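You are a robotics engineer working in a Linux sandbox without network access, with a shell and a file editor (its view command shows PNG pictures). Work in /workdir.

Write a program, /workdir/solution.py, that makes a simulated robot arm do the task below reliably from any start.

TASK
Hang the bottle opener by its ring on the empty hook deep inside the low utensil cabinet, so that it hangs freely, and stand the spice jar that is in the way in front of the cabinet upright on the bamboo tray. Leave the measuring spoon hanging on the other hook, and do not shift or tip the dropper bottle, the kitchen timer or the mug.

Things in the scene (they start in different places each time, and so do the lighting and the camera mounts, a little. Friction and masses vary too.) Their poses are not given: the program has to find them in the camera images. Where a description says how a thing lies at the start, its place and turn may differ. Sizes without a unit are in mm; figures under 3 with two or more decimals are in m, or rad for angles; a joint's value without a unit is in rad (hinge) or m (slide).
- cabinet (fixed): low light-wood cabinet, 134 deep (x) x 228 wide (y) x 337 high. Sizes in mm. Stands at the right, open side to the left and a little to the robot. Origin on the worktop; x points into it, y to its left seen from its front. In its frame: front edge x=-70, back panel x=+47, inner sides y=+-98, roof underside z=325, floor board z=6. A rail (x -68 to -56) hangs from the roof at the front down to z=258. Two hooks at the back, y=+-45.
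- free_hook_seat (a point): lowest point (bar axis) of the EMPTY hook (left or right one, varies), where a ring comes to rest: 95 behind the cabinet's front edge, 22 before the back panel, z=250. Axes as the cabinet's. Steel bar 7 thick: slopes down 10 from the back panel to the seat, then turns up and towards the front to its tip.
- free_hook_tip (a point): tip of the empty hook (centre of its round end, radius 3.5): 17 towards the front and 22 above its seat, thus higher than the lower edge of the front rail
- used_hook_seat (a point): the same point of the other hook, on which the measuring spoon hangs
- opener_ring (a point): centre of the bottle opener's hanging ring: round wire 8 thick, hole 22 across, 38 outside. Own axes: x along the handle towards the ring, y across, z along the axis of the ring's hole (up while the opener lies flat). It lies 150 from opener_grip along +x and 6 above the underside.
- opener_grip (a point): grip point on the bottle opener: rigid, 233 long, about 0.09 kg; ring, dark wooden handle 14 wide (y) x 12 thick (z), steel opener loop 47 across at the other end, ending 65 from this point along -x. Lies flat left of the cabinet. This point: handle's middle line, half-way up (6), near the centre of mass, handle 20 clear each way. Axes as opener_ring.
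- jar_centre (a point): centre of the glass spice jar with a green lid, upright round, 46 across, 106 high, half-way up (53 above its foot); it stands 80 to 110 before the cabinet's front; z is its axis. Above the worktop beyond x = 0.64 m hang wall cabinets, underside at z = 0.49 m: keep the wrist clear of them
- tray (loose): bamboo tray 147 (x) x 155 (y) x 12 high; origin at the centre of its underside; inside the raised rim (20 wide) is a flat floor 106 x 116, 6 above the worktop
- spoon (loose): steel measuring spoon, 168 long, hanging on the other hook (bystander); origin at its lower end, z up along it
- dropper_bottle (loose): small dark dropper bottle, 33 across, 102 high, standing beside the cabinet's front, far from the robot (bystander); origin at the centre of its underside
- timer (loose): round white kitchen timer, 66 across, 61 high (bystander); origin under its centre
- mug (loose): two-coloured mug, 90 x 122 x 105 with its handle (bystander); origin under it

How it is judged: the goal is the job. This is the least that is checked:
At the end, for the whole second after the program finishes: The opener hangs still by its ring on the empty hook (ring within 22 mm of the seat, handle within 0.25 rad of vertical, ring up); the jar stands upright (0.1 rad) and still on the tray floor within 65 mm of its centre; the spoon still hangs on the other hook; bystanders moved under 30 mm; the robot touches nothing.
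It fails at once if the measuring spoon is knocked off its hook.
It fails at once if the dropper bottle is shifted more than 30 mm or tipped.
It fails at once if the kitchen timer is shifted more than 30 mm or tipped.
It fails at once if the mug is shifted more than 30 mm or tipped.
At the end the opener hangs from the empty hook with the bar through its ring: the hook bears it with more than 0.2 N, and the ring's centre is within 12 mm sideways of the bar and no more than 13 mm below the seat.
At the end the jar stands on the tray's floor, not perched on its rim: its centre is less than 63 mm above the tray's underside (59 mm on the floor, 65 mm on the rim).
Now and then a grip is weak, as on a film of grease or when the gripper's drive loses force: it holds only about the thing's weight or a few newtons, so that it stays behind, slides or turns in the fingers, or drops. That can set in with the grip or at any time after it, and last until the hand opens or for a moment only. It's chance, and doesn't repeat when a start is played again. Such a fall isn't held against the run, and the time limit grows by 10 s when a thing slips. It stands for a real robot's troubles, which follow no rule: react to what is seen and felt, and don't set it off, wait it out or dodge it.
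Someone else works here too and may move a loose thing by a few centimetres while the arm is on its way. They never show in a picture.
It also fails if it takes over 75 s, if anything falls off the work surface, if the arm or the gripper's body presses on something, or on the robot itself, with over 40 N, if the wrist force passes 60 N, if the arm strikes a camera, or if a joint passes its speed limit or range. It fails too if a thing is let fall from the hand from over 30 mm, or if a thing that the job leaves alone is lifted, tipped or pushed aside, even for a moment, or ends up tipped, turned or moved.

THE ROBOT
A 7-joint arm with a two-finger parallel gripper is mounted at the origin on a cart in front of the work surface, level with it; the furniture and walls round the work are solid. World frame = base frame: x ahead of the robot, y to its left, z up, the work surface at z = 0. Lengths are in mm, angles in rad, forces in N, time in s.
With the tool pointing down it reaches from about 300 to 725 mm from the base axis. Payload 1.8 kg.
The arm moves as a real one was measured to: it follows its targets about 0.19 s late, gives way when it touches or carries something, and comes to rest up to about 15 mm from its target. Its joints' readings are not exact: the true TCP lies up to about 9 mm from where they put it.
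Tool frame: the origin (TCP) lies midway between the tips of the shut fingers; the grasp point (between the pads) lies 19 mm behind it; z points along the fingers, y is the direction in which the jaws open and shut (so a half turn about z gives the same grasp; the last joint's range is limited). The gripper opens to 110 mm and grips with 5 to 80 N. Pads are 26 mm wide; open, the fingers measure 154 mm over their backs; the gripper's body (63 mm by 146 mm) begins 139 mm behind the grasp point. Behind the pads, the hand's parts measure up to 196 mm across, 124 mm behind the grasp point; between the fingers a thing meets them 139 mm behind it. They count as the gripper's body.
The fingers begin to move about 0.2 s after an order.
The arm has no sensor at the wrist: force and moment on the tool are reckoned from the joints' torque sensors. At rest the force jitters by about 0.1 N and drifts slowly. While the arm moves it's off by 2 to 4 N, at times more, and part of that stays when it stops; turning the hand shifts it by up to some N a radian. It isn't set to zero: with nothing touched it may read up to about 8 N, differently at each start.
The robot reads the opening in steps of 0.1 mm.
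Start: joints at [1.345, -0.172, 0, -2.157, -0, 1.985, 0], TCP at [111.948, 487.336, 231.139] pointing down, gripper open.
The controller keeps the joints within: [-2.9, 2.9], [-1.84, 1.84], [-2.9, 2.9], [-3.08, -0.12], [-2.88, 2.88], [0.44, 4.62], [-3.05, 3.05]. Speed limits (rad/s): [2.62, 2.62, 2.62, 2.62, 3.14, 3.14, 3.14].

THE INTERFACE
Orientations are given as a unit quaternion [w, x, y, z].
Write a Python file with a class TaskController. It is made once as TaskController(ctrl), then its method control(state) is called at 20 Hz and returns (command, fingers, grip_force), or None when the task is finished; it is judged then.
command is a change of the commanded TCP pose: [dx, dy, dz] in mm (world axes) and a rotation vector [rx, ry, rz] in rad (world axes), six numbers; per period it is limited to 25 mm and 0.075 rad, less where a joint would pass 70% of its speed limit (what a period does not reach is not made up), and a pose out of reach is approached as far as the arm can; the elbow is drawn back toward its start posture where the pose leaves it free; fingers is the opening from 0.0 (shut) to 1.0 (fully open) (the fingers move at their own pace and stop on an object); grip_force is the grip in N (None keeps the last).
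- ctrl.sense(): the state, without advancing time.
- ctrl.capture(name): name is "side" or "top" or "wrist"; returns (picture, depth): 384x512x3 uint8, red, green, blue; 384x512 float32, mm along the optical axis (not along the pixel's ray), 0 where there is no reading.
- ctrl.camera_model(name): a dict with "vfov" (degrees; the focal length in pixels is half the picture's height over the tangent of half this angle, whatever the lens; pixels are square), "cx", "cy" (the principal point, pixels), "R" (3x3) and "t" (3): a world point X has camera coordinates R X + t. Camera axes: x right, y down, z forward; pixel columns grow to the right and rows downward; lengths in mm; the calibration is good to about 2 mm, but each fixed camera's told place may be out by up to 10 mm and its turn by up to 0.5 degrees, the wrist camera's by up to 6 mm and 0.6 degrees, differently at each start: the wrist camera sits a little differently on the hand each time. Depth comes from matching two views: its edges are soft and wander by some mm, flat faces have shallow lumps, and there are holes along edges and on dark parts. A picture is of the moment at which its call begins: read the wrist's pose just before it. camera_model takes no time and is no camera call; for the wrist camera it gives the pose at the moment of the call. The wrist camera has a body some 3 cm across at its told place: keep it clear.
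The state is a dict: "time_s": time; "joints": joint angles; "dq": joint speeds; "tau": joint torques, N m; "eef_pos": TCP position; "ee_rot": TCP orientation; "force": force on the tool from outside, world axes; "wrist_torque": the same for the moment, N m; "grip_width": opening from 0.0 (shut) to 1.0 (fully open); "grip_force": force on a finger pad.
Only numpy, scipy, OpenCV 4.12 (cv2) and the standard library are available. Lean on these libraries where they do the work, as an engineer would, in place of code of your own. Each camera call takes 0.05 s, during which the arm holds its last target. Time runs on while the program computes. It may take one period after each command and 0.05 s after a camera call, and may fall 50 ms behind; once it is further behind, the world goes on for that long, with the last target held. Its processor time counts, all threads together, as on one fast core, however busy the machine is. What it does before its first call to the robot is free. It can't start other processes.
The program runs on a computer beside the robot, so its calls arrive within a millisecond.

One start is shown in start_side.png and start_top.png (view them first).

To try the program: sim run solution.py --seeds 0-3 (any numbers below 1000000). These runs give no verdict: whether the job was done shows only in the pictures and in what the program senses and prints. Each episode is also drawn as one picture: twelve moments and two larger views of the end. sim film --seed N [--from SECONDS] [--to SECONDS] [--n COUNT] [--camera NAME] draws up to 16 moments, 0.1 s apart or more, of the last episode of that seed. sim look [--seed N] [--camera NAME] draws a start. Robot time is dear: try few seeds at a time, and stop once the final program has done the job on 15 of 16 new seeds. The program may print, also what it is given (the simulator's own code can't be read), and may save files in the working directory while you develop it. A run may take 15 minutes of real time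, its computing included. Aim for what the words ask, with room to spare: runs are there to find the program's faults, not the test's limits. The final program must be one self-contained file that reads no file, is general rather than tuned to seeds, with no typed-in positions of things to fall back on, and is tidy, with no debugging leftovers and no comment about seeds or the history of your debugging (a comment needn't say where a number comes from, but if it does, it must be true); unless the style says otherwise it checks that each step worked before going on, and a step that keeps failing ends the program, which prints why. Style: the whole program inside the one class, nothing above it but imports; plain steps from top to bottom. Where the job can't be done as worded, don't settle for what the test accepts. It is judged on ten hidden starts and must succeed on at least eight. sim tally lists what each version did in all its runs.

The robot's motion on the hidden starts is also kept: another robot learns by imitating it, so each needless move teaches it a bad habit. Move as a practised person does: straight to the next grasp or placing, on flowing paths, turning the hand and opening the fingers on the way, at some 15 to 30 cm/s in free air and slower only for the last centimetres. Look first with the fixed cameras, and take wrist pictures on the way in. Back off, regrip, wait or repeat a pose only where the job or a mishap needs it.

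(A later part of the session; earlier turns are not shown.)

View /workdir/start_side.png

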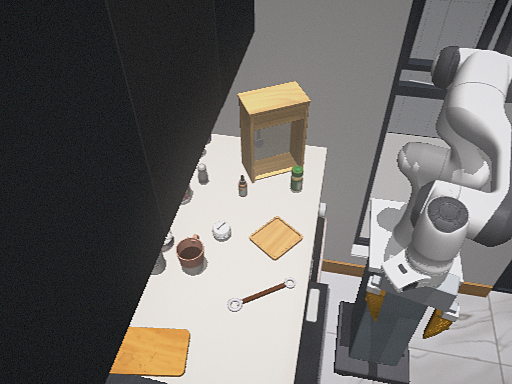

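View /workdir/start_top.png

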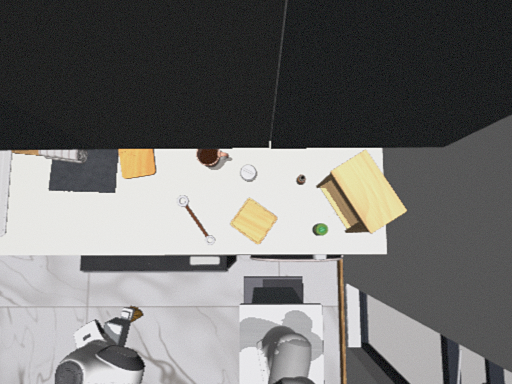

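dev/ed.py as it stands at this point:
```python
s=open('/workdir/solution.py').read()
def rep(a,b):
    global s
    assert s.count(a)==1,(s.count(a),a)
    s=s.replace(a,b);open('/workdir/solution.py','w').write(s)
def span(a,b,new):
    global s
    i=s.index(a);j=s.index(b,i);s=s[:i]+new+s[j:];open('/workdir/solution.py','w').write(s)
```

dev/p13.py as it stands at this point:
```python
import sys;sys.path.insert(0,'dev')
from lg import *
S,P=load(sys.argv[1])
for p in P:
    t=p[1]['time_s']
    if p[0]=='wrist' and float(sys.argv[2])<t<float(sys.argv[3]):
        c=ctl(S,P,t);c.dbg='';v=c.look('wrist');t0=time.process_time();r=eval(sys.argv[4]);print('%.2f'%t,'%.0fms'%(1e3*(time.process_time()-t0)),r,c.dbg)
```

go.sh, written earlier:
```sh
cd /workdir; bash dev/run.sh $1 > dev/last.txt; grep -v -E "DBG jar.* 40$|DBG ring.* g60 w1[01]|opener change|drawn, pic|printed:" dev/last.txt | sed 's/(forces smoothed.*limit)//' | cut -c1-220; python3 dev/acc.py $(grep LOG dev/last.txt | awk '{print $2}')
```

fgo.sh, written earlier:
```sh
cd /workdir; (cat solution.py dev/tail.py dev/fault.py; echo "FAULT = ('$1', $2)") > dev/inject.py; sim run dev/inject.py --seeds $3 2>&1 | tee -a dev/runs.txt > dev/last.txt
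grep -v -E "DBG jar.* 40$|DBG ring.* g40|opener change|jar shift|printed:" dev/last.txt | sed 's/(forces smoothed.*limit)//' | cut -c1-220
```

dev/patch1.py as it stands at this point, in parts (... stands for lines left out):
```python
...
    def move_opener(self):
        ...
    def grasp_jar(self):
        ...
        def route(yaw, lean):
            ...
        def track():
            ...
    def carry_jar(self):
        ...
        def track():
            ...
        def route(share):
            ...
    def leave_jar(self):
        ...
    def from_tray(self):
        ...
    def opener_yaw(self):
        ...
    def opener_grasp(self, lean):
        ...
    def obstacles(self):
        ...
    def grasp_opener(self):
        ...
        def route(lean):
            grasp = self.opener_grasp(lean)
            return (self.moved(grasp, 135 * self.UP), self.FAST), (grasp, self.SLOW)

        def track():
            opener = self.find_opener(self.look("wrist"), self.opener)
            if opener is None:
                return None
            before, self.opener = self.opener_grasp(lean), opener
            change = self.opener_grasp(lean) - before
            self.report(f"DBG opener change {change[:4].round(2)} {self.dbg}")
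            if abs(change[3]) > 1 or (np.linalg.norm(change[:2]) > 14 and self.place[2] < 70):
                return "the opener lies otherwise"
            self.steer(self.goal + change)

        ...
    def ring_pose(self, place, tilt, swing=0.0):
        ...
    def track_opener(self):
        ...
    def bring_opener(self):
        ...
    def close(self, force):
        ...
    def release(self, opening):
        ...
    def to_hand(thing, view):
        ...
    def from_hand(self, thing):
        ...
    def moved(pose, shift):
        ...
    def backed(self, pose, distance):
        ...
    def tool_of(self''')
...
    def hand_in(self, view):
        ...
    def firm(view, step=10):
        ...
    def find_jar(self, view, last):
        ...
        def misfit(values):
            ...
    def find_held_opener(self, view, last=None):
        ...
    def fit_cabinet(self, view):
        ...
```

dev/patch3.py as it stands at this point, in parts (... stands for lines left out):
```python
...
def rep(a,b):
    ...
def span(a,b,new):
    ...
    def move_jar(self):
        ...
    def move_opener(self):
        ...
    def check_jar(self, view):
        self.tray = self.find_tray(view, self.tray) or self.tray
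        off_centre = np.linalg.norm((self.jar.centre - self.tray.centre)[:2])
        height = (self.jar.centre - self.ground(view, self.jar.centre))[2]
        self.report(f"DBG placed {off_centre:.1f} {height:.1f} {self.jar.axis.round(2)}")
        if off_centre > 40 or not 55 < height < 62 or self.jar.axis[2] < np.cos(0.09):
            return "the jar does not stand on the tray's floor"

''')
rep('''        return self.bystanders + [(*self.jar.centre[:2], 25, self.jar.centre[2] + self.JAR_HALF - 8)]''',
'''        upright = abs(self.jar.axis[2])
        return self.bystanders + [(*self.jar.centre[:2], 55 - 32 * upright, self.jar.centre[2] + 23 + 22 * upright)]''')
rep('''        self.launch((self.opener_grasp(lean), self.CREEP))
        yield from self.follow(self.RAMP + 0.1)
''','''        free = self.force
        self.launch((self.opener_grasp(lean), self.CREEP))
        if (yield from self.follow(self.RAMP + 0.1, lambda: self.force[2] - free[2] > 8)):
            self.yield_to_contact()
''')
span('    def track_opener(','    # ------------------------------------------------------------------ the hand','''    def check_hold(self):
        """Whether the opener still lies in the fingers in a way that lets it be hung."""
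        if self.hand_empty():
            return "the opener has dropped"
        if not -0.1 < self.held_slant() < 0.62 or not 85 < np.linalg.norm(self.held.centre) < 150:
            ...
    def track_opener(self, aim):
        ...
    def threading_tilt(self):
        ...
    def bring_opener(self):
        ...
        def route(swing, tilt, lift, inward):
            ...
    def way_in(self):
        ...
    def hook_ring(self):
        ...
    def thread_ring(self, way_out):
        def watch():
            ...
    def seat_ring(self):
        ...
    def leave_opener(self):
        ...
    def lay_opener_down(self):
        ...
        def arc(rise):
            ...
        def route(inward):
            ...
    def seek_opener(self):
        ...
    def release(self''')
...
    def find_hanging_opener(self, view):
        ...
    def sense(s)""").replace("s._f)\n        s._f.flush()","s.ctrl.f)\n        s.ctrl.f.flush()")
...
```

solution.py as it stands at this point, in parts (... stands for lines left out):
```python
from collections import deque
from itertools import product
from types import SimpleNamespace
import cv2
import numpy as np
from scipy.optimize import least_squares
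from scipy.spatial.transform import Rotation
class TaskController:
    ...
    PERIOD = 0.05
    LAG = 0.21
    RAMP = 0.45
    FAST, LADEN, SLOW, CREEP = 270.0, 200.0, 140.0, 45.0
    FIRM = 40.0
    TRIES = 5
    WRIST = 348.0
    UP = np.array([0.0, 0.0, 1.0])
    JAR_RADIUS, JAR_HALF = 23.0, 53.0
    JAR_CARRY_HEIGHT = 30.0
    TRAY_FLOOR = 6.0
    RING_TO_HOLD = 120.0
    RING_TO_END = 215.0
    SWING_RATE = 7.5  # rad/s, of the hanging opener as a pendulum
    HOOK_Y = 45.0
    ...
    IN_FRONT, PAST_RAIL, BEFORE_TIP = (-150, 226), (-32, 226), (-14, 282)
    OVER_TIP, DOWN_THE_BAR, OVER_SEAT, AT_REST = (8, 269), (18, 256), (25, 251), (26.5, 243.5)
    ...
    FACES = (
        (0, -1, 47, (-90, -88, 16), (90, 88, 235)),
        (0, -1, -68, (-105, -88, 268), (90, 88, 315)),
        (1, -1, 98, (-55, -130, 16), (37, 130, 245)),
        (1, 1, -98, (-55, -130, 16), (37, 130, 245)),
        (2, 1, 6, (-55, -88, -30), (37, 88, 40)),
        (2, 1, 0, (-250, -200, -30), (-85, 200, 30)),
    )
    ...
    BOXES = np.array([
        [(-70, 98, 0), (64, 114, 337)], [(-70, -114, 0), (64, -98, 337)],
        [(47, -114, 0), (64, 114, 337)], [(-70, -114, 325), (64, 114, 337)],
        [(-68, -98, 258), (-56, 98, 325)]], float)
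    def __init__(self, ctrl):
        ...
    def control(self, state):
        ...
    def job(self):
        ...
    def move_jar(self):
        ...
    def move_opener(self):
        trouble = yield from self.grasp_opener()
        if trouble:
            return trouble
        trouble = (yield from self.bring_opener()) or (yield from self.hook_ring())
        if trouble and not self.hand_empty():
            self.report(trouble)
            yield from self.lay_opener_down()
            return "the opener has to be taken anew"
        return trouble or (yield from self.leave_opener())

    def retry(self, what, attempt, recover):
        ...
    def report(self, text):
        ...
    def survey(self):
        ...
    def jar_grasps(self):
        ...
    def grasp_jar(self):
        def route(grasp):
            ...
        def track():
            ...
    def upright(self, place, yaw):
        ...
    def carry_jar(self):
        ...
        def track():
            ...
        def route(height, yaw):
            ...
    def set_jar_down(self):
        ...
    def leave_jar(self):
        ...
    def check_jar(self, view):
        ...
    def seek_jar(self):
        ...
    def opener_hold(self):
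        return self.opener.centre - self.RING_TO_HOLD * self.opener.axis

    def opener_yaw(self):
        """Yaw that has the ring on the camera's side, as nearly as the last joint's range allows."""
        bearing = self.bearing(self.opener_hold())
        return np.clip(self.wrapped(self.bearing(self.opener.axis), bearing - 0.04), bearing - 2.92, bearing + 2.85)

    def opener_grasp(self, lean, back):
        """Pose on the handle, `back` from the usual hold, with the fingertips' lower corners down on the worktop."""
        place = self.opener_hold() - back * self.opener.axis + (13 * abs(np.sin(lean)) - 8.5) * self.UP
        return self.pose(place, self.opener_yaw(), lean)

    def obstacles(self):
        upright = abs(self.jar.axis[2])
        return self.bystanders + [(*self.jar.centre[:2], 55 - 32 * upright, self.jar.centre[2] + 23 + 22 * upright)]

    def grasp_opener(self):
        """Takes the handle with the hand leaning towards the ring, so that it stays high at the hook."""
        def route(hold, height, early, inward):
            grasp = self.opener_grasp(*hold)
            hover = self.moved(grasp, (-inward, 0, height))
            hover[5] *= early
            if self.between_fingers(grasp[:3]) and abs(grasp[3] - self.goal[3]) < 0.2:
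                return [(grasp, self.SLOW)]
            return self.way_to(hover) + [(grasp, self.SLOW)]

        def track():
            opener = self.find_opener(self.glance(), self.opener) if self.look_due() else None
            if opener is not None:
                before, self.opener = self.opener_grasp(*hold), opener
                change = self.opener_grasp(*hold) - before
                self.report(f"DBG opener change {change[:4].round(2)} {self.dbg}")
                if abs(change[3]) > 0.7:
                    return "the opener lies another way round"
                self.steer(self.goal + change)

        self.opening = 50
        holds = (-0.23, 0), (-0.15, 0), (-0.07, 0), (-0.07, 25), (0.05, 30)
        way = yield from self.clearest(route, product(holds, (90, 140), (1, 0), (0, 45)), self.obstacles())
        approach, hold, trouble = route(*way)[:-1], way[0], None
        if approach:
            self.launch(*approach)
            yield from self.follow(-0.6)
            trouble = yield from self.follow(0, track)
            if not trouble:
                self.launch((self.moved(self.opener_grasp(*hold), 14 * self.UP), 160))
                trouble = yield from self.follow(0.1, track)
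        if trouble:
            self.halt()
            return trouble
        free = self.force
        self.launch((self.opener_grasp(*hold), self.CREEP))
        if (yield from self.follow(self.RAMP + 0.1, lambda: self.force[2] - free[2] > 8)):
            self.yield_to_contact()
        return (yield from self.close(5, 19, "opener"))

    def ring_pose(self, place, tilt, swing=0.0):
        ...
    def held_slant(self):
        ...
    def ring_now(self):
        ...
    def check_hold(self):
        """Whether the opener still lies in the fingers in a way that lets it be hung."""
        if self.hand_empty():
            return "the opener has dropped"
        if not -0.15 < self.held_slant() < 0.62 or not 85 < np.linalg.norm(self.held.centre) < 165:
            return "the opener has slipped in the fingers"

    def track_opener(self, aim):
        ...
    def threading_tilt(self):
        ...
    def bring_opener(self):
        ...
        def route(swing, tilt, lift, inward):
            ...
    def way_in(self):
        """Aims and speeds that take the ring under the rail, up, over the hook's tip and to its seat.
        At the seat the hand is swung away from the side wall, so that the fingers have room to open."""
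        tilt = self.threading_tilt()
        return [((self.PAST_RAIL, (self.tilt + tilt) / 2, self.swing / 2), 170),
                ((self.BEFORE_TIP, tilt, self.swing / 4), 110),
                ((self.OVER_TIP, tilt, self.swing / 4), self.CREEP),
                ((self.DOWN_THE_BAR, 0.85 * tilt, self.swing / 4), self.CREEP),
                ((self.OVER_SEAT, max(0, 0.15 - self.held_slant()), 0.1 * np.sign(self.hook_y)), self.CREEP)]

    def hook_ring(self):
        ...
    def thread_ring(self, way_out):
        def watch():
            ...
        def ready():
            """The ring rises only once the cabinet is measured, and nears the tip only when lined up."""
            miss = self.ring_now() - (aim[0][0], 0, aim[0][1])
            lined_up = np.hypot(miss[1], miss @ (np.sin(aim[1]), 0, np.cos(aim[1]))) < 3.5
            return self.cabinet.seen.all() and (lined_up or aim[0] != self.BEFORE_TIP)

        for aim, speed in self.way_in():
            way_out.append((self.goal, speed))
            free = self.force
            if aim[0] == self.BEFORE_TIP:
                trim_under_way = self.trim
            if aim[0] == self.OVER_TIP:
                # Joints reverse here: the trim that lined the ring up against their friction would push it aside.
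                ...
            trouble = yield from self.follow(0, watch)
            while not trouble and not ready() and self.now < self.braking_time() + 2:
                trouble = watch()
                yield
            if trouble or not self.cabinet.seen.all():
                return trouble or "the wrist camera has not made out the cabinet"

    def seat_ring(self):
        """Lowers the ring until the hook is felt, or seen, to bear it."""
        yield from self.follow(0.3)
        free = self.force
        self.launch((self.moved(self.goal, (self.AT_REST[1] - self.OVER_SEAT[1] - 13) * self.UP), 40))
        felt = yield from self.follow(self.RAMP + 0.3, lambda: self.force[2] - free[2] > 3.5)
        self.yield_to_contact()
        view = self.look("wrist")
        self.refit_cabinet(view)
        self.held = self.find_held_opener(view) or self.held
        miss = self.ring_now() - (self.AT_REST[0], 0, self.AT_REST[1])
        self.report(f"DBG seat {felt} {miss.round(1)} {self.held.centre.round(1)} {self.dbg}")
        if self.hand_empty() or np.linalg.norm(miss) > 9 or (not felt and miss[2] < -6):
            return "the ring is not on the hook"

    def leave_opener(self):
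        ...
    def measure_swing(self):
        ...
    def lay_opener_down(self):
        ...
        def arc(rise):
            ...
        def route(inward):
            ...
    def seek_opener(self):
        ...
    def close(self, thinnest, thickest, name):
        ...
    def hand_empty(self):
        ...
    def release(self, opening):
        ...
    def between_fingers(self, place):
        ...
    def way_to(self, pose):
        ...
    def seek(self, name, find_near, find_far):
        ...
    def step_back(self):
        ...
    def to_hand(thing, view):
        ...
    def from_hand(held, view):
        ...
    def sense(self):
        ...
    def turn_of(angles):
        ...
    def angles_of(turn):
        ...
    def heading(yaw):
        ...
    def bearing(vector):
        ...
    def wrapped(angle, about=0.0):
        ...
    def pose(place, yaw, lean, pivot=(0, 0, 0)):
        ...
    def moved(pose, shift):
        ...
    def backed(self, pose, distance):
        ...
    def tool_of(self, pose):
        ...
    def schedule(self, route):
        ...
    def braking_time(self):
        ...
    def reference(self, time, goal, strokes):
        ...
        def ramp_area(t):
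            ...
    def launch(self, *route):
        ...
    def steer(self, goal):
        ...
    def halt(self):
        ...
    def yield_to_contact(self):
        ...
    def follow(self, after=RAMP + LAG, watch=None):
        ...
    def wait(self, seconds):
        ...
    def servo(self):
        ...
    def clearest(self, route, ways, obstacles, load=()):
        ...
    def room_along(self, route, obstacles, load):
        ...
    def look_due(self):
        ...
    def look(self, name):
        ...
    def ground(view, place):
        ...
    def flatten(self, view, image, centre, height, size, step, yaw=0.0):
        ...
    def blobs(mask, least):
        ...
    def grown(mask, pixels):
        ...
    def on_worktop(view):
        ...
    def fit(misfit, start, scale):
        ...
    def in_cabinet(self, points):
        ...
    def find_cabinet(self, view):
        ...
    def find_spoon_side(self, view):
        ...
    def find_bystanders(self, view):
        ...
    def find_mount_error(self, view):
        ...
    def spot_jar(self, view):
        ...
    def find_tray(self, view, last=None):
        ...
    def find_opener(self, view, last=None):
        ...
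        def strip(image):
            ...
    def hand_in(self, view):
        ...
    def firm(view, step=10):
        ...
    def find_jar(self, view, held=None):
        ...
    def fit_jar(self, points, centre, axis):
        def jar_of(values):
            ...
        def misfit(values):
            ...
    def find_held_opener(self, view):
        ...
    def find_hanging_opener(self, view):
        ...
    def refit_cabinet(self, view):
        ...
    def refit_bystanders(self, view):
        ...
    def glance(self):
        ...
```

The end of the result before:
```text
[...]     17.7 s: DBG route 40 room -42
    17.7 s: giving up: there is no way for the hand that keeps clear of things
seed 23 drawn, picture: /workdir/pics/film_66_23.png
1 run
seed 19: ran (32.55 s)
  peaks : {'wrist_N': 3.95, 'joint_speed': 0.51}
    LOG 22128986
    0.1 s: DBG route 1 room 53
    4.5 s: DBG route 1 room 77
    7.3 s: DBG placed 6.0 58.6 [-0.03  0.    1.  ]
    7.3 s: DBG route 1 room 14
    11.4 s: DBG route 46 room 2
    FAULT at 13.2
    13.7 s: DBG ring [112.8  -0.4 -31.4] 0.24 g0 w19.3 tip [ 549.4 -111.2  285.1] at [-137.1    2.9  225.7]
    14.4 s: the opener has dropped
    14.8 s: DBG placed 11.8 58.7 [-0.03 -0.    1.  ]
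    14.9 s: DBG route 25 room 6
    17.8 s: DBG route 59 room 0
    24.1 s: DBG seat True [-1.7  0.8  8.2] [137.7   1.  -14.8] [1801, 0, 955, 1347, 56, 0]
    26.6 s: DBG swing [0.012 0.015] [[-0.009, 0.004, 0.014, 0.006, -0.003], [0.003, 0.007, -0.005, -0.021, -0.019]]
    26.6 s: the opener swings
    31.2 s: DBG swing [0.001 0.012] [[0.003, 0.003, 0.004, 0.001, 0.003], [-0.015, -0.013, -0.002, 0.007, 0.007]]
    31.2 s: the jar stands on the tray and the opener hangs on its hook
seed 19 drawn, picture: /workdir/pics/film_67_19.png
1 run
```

```bash
cd /workdir && python3 dev/lg.py s 22128986 22.6 25.6 2 | cut -c1-160
```

View /workdir/pics/film_66_23.png

View /workdir/pics/film_67_19.png

```text
22.60 [532.1 -65.8 134.1] e [-1.7  0.8 -4.7] tr [1. 6. 5.] F [-1.6 -4.4  2.7] q7 2.50 w 10.9 g 40 [ 18.2  -0.7 252.1]
22.75 [532.8 -72.3 133.3] e [-3.2 -0.8 -2.5] tr [2. 6. 6.] F [-1.2 -3.1  3.7] q7 2.54 w 10.9 g 40 [ 19.8  -2.8 253.9]
22.85 [533.9 -75.  131.6] e [-3.8 -0.  -2.3] tr [2. 6. 6.] F [-1.3 -2.   3.2] q7 2.56 w 10.9 g 40 [ 19.8  -3.1 253.3]
22.95 [536.1 -78.5 131. ] e [-3.3  0.2 -1.1] tr [3. 6. 6.] F [-1.6 -2.9  3.4] q7 2.59 w 10.9 g 40 [ 20.1  -2.7 254. ]
23.10 [539.4 -85.  129.1] e [-2.6 -0.8 -0.6] tr [3. 6. 6.] F [-2.1 -3.7  3.1] q7 2.63 w 10.9 g 40 [ 22.2  -2.8 254.4]
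23.20 [541.4 -88.2 126.2] e [-2.5 -0.2 -1.9] tr [4. 6. 7.] F [-1.8 -3.8  3.5] q7 2.65 w 10.9 g 40 [ 22.6  -2.4 252.4]
23.35 [545.  -94.7 125.4] e [-1.8 -1.1 -0.6] tr [4. 7. 7.] F [-1.6 -3.8  2.4] q7 2.69 w 10.9 g 40 [ 23.8  -2.1 253.8]
23.45 [546.9 -98.1 123.4] e [-1.7 -0.7 -1.4] tr [4. 7. 7.] F [-0.9 -3.8  3.3] q7 2.71 w 10.9 g 40 [ 24.2  -1.8 252.4]
23.55 [ 549.2 -101.6  122.6] e [-1.4 -0.4 -1. ] tr [5. 7. 7.] F [-2.5 -3.5  3.1] q7 2.73 w 10.9 g 40 [ 24.4  -1.4 252.3]
23.65 [ 551.5 -106.   122.3] e [-1.1 -1.  -0.2] tr [5. 7. 7.] F [-1.6 -2.9  3.1] q7 2.75 w 10.9 g 40 [ 24.9  -1.3 252.6]
23.75 [ 553.4 -109.8  120.5] e [-1.  -1.1 -1.1] tr [5. 7. 8.] F [-1.2 -4.   3.7] q7 2.77 w 10.9 g 40 [ 25.5  -1.2 251.1]
23.85 [ 555.2 -112.8  118.6] e [-0.9 -0.6 -2.1] tr [5. 7. 8.] F [-2.1 -4.9  2.3] q7 2.79 w 10.9 g 40 [ 25.9  -0.9 249.5]
23.95 [ 556.8 -114.9  117.7] e [-0.6 -0.  -2.5] tr [6. 7. 9.] F [-2.  -3.9  2.7] q7 2.80 w 10.9 g 40 [ 25.7  -0.4 248.7]
24.05 [ 557.9 -115.6  117.3] e [-0.3  0.6 -2.7] tr [ 6.  7. 10.] F [-2.1 -3.1  2.2] q7 2.81 w 10.9 g 40 [ 25.2   0.1 248.3]
24.20 [ 559.  -114.9  119. ] e [0.8 0.7 1.5] tr [ 6.  7. 10.] F [-1.7 -3.8  2.6] q7 2.81 w 10.9 g 40 [ 24.4   1.2 252.1]
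24.30 [ 559.4 -113.9  119.5] e [1.2 1.7 1.9] tr [ 6.  7. 10.] F [-1.8 -3.9  4. ] q7 2.82 w 10.9 g 40 [ 23.3   1.8 252.5]
24.40 [ 559.9 -113.2  120.3] e [1.7 2.4 2.7] tr [ 6.  7. 10.] F [-1.7 -4.3  2.7] q7 2.82 w 12.3 g 5 [ 22.5   2.5 253.3]
24.50 [ 560.4 -113.1  121.5] e [2.2 2.6 3.9] tr [ 6.  7. 10.] F [-1.9 -4.8  3.4] q7 2.82 w 13.7 g 1 [ 21.9   3.  254.6]
24.60 [ 561.  -112.9  123. ] e [2.8 2.7 5.5] tr [ 6.  7. 10.] F [-0.8 -4.6  3. ] q7 2.82 w 14.9 g 0 [ 21.3   3.7 256.1]
24.70 [ 561.6 -113.1  124.5] e [3.3 2.5 6.9] tr [ 6.  7. 10.] F [-0.7 -4.2  2.4] q7 2.82 w 16.0 g 0 [ 21.    4.2 257.5]
24.80 [ 562.  -113.3  125.7] e [3.8 2.3 8.1] tr [ 6.  7. 10.] F [-1.  -3.8  2.6] q7 2.82 w 17.3 g 0 [ 20.6   4.5 258.8]
24.90 [ 562.4 -113.3  126.9] e [4.2 2.3 9.3] tr [ 6.  7. 10.] F [-1.2 -3.7  3.3] q7 2.82 w 18.4 g 0 [ 20.2   4.9 260. ]
25.00 [ 562.9 -113.2  128.1] e [ 4.7  2.4 10.5] tr [ 6.  7. 10.] F [-1.7 -2.6  4.5] q7 2.82 w 19.7 g 0 [ 19.6   5.4 261.1]
25.10 [ 563.2 -113.1  128.7] e [ 5.   2.5 11.1] tr [ 6.  7. 10.] F [-1.9 -2.6  4.5] q7 2.82 w 20.9 g 0 [ 19.4   5.8 261.7]
25.20 [ 563.3 -113.1  128.6] e [ 5.1  2.5 11.1] tr [5. 7. 8.] F [-1.8 -2.7  4.3] q7 2.82 w 22.1 g 0 [ 19.4   5.8 261.7]
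25.30 [ 563.3 -113.2  128.7] e [ 5.1  2.4 11.1] tr [3. 6. 4.] F [-1.7 -2.5  4.3] q7 2.82 w 23.3 g 0 [ 19.5   5.8 261.7]
25.40 [ 562.6 -113.2  127.3] e [4.3 2.4 9.7] tr [2. 5. 1.] F [-1.7 -2.8  5.1] q7 2.82 w 27.4 g 0 [ 19.8   5.  260.3]
25.50 [ 560.3 -112.7  125.6] e [2.4 2.4 7.9] tr [ 1.  5. -0.] F [-2.1 -4.6  7.6] q7 2.82 w 28.0 g 0 [ 19.3   3.  258.7]
25.60 [ 557.1 -109.3  124.2] e [0.9 2.3 6.1] tr [ 1.  5. -1.] F [-0.9 -5.7  7.9] q7 2.82 w 28.0 g 0 [ 15.6   1.  257.4]
```

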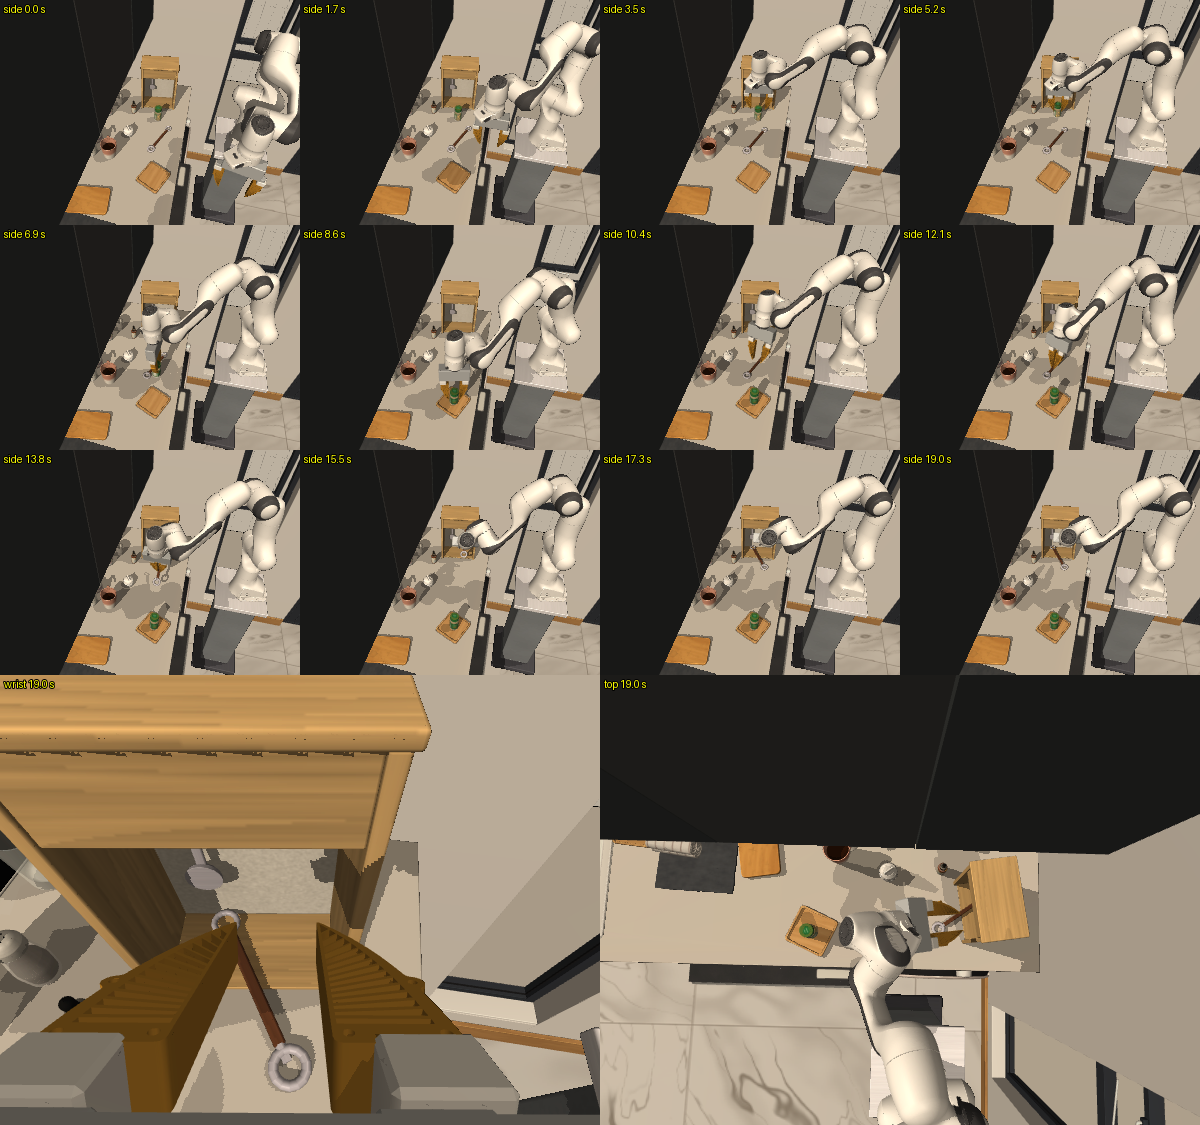

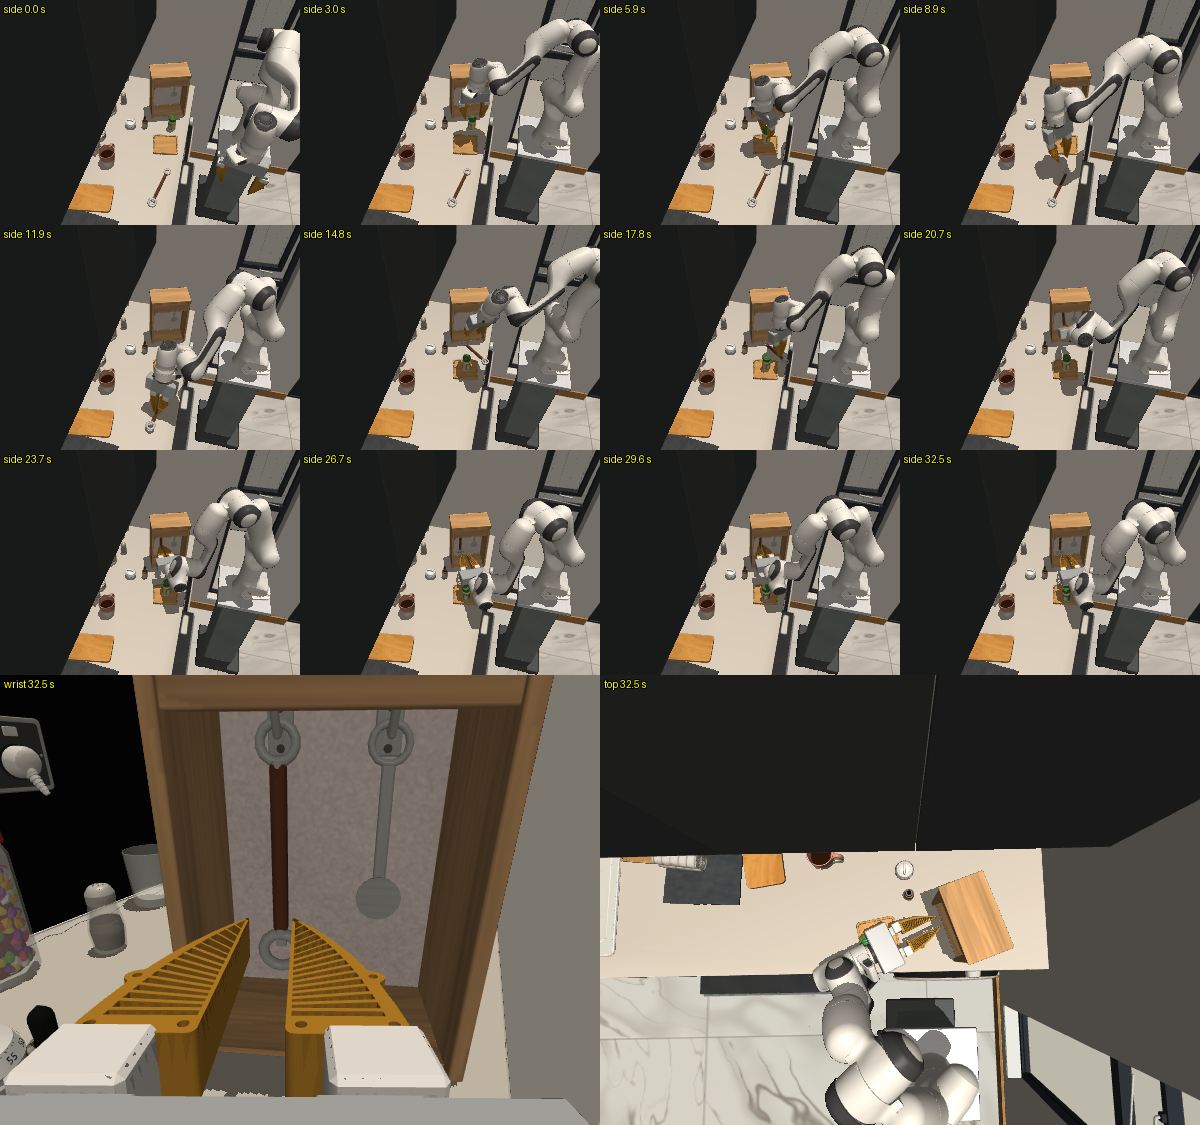

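```bash
cd /workdir && cat > dev/patch11.py <<'E'
import sys;sys.path.insert(0,'dev')
import ed
from ed import *
span("    def opener_grasp(self, lean, back):","    def obstacles",'''    def on_handle(self, place, yaw, lean):
        """Pose round the lying handle, with the fingertips' lower corners down on the worktop."""
        return self.pose(place + (13 * abs(np.sin(lean)) - 8.5) * self.UP, yaw, lean)

    def opener_grasp(self, lean):
        return self.on_handle(self.opener_hold(), self.opener_yaw(), lean)

''')
ed.s=ed.s.replace("self.opener_grasp(*hold)","self.opener_grasp(lean)")
rep("def route(hold, height, early, inward):","def route(lean, height, early, inward):")
rep('''        holds = (-0.23, 0), (-0.15, 0), (-0.07, 0), (-0.07, 25), (0.05, 30)
        way = yield from self.clearest(route, product(holds, (90, 140), (1, 0), (0, 45)), self.obstacles())
        approach, hold, trouble''','''        ways = product((-0.23, -0.15, -0.07), (90, 140), (1, 0), (0, 45))
        way = yield from self.clearest(route, ways, self.obstacles())
        approach, lean, trouble''')
rep('''        free = self.force
        self.launch((self.opener_grasp(lean), self.CREEP))
        if (yield from self.follow(self.RAMP + 0.1, lambda: self.force[2] - free[2] > 8)):
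            self.yield_to_contact()
        return (yield from self.close(5, 19, "opener"))
''','''        return (yield from self.take_handle(self.opener_grasp(lean)))

    def take_handle(self, grasp):
        free = self.force
        self.launch((grasp, self.CREEP))
        if (yield from self.follow(self.RAMP + 0.1, lambda: self.force[2] - free[2] > 8)):
            self.yield_to_contact()
        return (yield from self.close(5, 19, "opener"))
''')
rep("< 0.62 or not 85 < np.linalg.norm(self.held.centre) < 165","< 0.62 or not 85 < np.linalg.norm(self.held.centre) < 145")
rep("if not -0.15 < self.held_slant()","if not -0.1 < self.held_slant()")
rep('''        trouble = yield from self.grasp_opener()
        if trouble:''','''        trouble = (yield from self.pull_opener_clear()) or (yield from self.grasp_opener())
        if trouble:''')
rep('''    def grasp_opener(self):''','''    def pull_opener_clear(self):
        """If the opener has fallen into the cabinet, takes its outer end and draws it out."""
        def route(side):
            out = self.moved(grasp, self.cabinet.turn.apply((-depth - 130, side, 4)))
            return self.way_to(self.backed(grasp, 90)) + [(self.backed(grasp, 14), self.SLOW), (out, self.SLOW)]

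        inward = self.opener.axis * np.sign(self.cabinet.turn.inv().apply(self.opener.axis)[0])
        middle = self.opener.centre - 96 * self.opener.axis
        depth, across, _ = self.in_cabinet(middle + 96 * inward)
        if depth < -105 or abs(across) > 114:
            return None
        grasp = self.on_handle(middle - 60 * inward, self.bearing(inward), 0.32)
        self.opening = 50
        way = yield from self.clearest(route, product((0, 50, -40)), self.obstacles(), [(-40, 0, 10, 22)])
        *approach, pull = route(*way)
        self.launch(*approach)
        yield from self.follow(0.3)
        trouble = yield from self.take_handle(grasp)
        if not trouble:
            self.launch(pull)
            yield from self.follow(self.RAMP)
            yield from self.release(50)
        self.launch((self.moved(self.goal, 90 * self.UP), self.FAST))
        yield from self.follow(0.3)
        return trouble or "the opener had to be drawn out of the cabinet"

    def grasp_opener(self):''')
rep('''        At the seat the hand is swung away from the side wall, so that the fingers have room to open."""
        tilt = self.threading_tilt()
''','''        At the seat the hand is swung away from the side wall, so that the fingers have room to open,
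        and it slopes enough to stay above the jar."""
        tilt = self.threading_tilt()
        x, y, _ = self.in_cabinet(self.jar.centre)
        slope = 0.22 if x > -520 and abs(y - self.hook_y) < 140 else 0.15
''')
rep("max(0, 0.15 - self.held_slant())","max(0, slope - self.held_slant())")
span("    def seat_ring(self):","        self.yield_to_contact()\n        view",'''    def seat_ring(self):
        """Lowers the ring until the hook is felt, or seen, to bear it."""
        def borne():
            too_high = max(self.ring_now()[2] - self.AT_REST[1] - 2, 0)
            return self.force[2] - free[2] > 3.5 + too_high

        yield from self.follow(0.3)
        free = self.force
        self.launch((self.moved(self.goal, (self.AT_REST[1] - self.OVER_SEAT[1] - 13) * self.UP), 40))
        felt = yield from self.follow(self.RAMP + 0.3, borne)
''')
E
python3 dev/patch11.py; OMP_NUM_THREADS=1 python3 dev/mock.py > dev/mock.txt; grep -E "drawn|v0.[789]|v1|no way|j. 0.0" dev/mock.txt; grep -c " ok " dev/mock.txt;  bash dev/fgo.sh cab -16 23,24
```

```text
8 -45 0  1  27  1  52  1  12  108  -1 ok | j4 0.09 v0.40 t20.6 (np.int64(309), np.int64(6))
96
seed 23: ran (41.5 s)
  peaks : {'wrist_N': 6.04, 'joint_speed': 0.52}; upsets: ['opener was moved 27 mm at 1.8 s']
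    LOG 22159728
    0.1 s: DBG route 1 room 45
    5.0 s: DBG route 1 room 32
    9.2 s: DBG placed 4.4 59.1 [-0.02  0.01  1.  ]
    9.2 s: DBG route 1 room 24
    12.1 s: DBG route 1 room 7
    FAULT at 15.8
    16.3 s: DBG ring [112.5   0.6 -44.1] 0.37 g0 w19.3 tip [ 515.9 -212.   280. ] at [ -9.6  -1.6 280.6]
    16.9 s: the opener has dropped
    17.6 s: DBG route 1 room 29
    21.5 s: no firm grip on the opener: 40 N at 4 mm
    22.0 s: DBG route 1 room 28
    27.1 s: the opener had to be drawn out of the cabinet
    27.6 s: DBG route 1 room 17
    30.4 s: DBG route 1 room 7
    37.8 s: DBG seat True [ 0.7 -0.7 -1.7] [ 1.148e+02 -1.000e-01 -2.910e+01] [1627, 0, 385, 766, 0, 0]
    40.2 s: DBG swing [0.002 0.006] [[-0.003, -0.002, 0.0, 0.001, -0.0], [-0.002, -0.003, 0.003, 0.01, 0.007]]
    40.2 s: the jar stands on the tray and the opener hangs on its hook
seed 24: ran (26.0 s)
  peaks : {'wrist_N': 3.01, 'joint_speed': 0.46}; upsets: ['opener was moved 35 mm at 2.0 s']
    LOG 22159834
    0.1 s: DBG route 1 room 15
    5.1 s: DBG route 1 room 49
    9.2 s: DBG placed 2.0 58.9 [-0.01 -0.    1.  ]
    9.2 s: DBG route 1 room 9
    12.3 s: DBG route 108 room -3
    12.4 s: DBG ring [118.9  -0.2 -32. ] 0.23 g6 w12.8 tip [ 496.9 -202.9  278.8] at [-356.9  147.7    7.8]
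    12.7 s: DBG ring [ 1.244e+02 -1.000e-01 -1.500e+01] 0.23 g0 w1.2 tip [ 497.  -202.8  279.1] at [-354.8  153.5   14.6]
    12.7 s: the opener has dropped
    13.2 s: DBG route 1 room 74
    15.4 s: DBG route 9 room 1
    FAULT at 20.4
    20.8 s: DBG ring [117.2  -0.6 -32. ] 0.23 g0 w17.9 tip [ 510.8 -215.9  277.8] at [-12.2  -1.9 282. ]
    21.1 s: DBG ring [117.2  -0.6 -32. ] 0.23 g0 w3.7 tip [ 510.7 -215.9  277.8] at [ -8.5  -0.3 279.9]
    21.6 s: the opener has dropped
    22.2 s: DBG route 3 room 8
    24.7 s: DBG route 24 room -35
    24.7 s: giving up: there is no way for the hand that keeps clear of things
seed 23 drawn, picture: /workdir/pics/film_69_23.png
seed 24 drawn, picture: /workdir/pics/film_69_24.png
2 run
```

```bash
cd /workdir && python3 dev/lg.py p 22159834 20.5 25 8; python3 dev/p13.py 22159834 21.5 25 '(lambda h: h and (c.in_cabinet(h.centre).round().tolist(),c.cabinet.turn.inv().apply(h.axis).round(2).tolist()))(c.find_opener(v))'; python3 dev/lg.py s 22159728 19.5 27 4 | cut -c1-120
```

View /workdir/dev/a.png

```text
21.80 24ms None 
22.00 10ms None 
22.20 11ms None 
24.10 11ms None 
24.40 11ms None 
24.55 11ms None 
19.50 [498.5 -80.5  26.7] e [-0.5  0.4 -0.3] tr [2. 2. 2.] F [-13.1  -0.8   1.5] q7 1.97 w 50.0 g 0 [-34.9 -16.1  96.4]
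19.70 [499.2 -82.   23.6] e [0.3 0.9 2.4] tr [1. 1. 1.] F [-11.5  -1.8   1.6] q7 1.98 w 50.0 g 0 [-33.6 -16.1  93.5]
19.90 [498.1 -84.3  16.7] e [-0.8  0.4  0.9] tr [ 2.  1. -0.] F [-12.3  -0.8   1.1] q7 1.99 w 50.0 g 0 [-31.7 -17.9  86.
20.10 [498.  -84.2  14.6] e [-0.9  0.8 -0.3] tr [ 2.  1. -1.] F [-12.6  -1.1   1.5] q7 1.99 w 50.0 g 0 [-31.8 -18.1  84.
20.30 [498.1 -84.2  14.6] e [-0.8  0.8 -0.3] tr [ 2.  1. -1.] F [-12.9  -1.1   1.1] q7 1.99 w 24.1 g 0 [-31.8 -18.   84.
20.50 [498.5 -84.1  14.6] e [-0.4  0.9 -0.3] tr [ 2.  1. -1.] F [-12.9  -1.4   1.5] q7 1.99 w 4.5 g 40 [-31.9 -17.7  84.
20.70 [498.4 -84.1  14.6] e [-0.5  0.9 -0.3] tr [ 2.  1. -1.] F [-13.1  -1.3   1.5] q7 1.99 w 4.5 g 40 [-31.9 -17.7  84.
20.90 [498.4 -84.1  14.6] e [-0.4  0.9 -0.3] tr [ 2.  0. -0.] F [-13.2  -1.3   1.7] q7 1.99 w 44.9 g 0 [-31.9 -17.7  84.
21.10 [498.5 -84.   14.7] e [-0.4  0.9 -0.3] tr [ 2. -0. -0.] F [-13.1  -1.5   1.7] q7 1.99 w 47.0 g 0 [-31.9 -17.6  84.
21.30 [503.6 -84.9  25.3] e [ 4.7  0.1 -3.2] tr [ 2. -0. -0.] F [-12.8  -0.8  -2. ] q7 1.99 w 47.0 g 0 [-30.5 -13.8  95.
21.50 [506.2 -89.6  66.5] e [ 7.3 -4.6 -5. ] tr [1. 0. 1.] F [-13.   -1.3   0.6] q7 1.95 w 47.0 g 0 [-25.9 -11.6 137.4]
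21.75 [506.2 -87.8 108.8] e [ 7.3 -2.8  4.9] tr [-3.  2. -0.] F [-13.5  -1.4   1.7] q7 1.91 w 56.1 g 0 [-27.2 -11.2 179.
22.10 [499.5 -86.1 103.5] e [ 0.6 -1.1 -1.4] tr [-5.  3. -1.] F [-12.2  -2.    0.9] q7 1.90 w 70.0 g 0 [-29.3 -16.2 173.
22.30 [499.4 -83.3 102.8] e [ 0.5  1.3 -2. ] tr [-5.  3.  0.] F [-13.5  -2.   -0.1] q7 1.90 w 53.8 g 0 [-31.9 -15.8 172.
22.50 [499.1 -72.8 100.6] e [-0.2  1.6 -1.5] tr [-5.  2.  1.] F [-12.5  -1.8   1.6] q7 1.90 w 50.1 g 0 [-41.7 -13.2 170.
22.70 [494.6 -64.9  88.8] e [-5.1 -1.5  0.2] tr [-5.  3.  1.] F [-14.   -0.7   1.5] q7 1.93 w 50.0 g 0 [-50.4 -16.3 158.
22.90 [495.3 -66.3  64.8] e [-4.2  2.9  1.1] tr [-4.  2.  1.] F [-12.2   0.2   0.7] q7 1.94 w 50.0 g 0 [-48.5 -16.6 134.
23.10 [493.8 -77.8  38. ] e [-5.4 -0.5 -0.9] tr [-2.  2.  1.] F [-13.   -1.4  -0.1] q7 1.96 w 50.0 g 0 [-37.9 -20.5 107.
23.30 [495.4 -80.7  25.7] e [-3.7  0.4 -1.7] tr [1. 2. 2.] F [-13.6  -1.3   0.2] q7 1.97 w 50.0 g 0 [-35.1 -19.8  95.2]
23.50 [498.7 -81.4  25.3] e [-0.4  0.7  0.7] tr [2. 2. 2.] F [-13.4  -0.2   1. ] q7 1.99 w 50.0 g 0 [-34.4 -17.3  95.2]
23.70 [499.5 -83.7  21. ] e [0.5 0.6 3.1] tr [2. 1. 0.] F [-12.2  -0.4   2.1] q7 2.00 w 50.0 g 0 [-32.2 -17.3  91.1]
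23.90 [498.3 -85.3  14.2] e [-0.7  0.4  0.4] tr [ 2.  1. -0.] F [-12.6  -2.2   1.5] q7 2.00 w 50.0 g 0 [-30.9 -18.8  84.
24.10 [498.4 -85.   13.2] e [-0.6  0.8 -0.3] tr [ 2.  1. -0.] F [-12.4  -2.6   2. ] q7 2.00 w 50.0 g 0 [-31.1 -18.7  83.
24.30 [498.5 -85.   13.2] e [-0.5  0.8 -0.3] tr [ 2.  1. -0.] F [-12.1  -2.2   1.8] q7 2.00 w 9.1 g 36 [-31.2 -18.6  83.
24.50 [498.5 -85.   13.2] e [-0.5  0.8 -0.3] tr [ 2.  1. -0.] F [-12.2  -2.3   1.7] q7 2.00 w 6.7 g 40 [-31.2 -18.6  83.
24.70 [498.6 -84.5  13.2] e [-0.3  0.8 -0.3] tr [ 2.  0. -0.] F [-11.9  -3.3   1.9] q7 2.01 w 6.7 g 40 [-31.6 -18.5  83.
24.90 [499.7 -73.9  12.8] e [ 2.6  0.6 -0.8] tr [ 2.  0. -0.] F [-12.6  -3.9   3.9] q7 2.03 w 6.7 g 40 [-41.9 -16.1  82.
25.10 [501.  -46.5  12.3] e [ 7.9  2.6 -1.6] tr [ 1. -0.  0.] F [-13.2  -3.4   2.1] q7 2.07 w 6.8 g 40 [-68.5 -10.8  82.
25.30 [495.2 -17.9  12.1] e [ 6.6  3.7 -2.3] tr [-1. -1.  1.] F [-12.8  -2.5   1.1] q7 2.13 w 6.7 g 40 [-98.  -11.3  82.
25.50 [489.1   8.6  11.3] e [ 5.   2.5 -3.4] tr [-2. -2.  1.] F [-12.6  -1.4   1.9] q7 2.18 w 6.6 g 40 [-125.2  -12.9   
25.70 [480.9  35.6  11.3] e [ 1.3  1.8 -3.9] tr [-2. -2.  2.] F [-13.6  -2.4   1.1] q7 2.22 w 6.6 g 40 [-153.   -16.6   
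25.90 [474.7  60.1  12.7] e [-0.7  0.3 -2.8] tr [-2. -2.  3.] F [-12.1  -2.2   0.1] q7 2.25 w 6.6 g 40 [-178.1  -18.8   
26.10 [472.9  71.4  15.1] e [-0.5 -0.9 -0.6] tr [-2. -2.  4.] F [-13.   -3.   -0.4] q7 2.27 w 6.6 g 40 [-189.6  -18.9   
26.30 [473.9  71.1  16.1] e [ 0.7 -2.   0.4] tr [-2. -2.  4.] F [-14.3  -2.   -0.5] q7 2.27 w 32.5 g 0 [-189.1  -18.3   
26.50 [474.3  69.3  16.2] e [ 1.1 -3.8  0.5] tr [-3. -1.  3.] F [-14.3  -2.4   0.5] q7 2.27 w 49.7 g 0 [-187.4  -18.6   
26.70 [473.5  70.6  18.1] e [ 0.3 -2.5  1.5] tr [-3.  1.  3.] F [-14.1  -2.3  -0.6] q7 2.27 w 50.0 g 0 [-189.   -19.3   
26.90 [475.   71.9  36.6] e [ 1.8 -1.2 -1.1] tr [-3.  1.  3.] F [-12.7   0.2  -1.9] q7 2.25 w 50.0 g 0 [-190.4  -17.3  1
```

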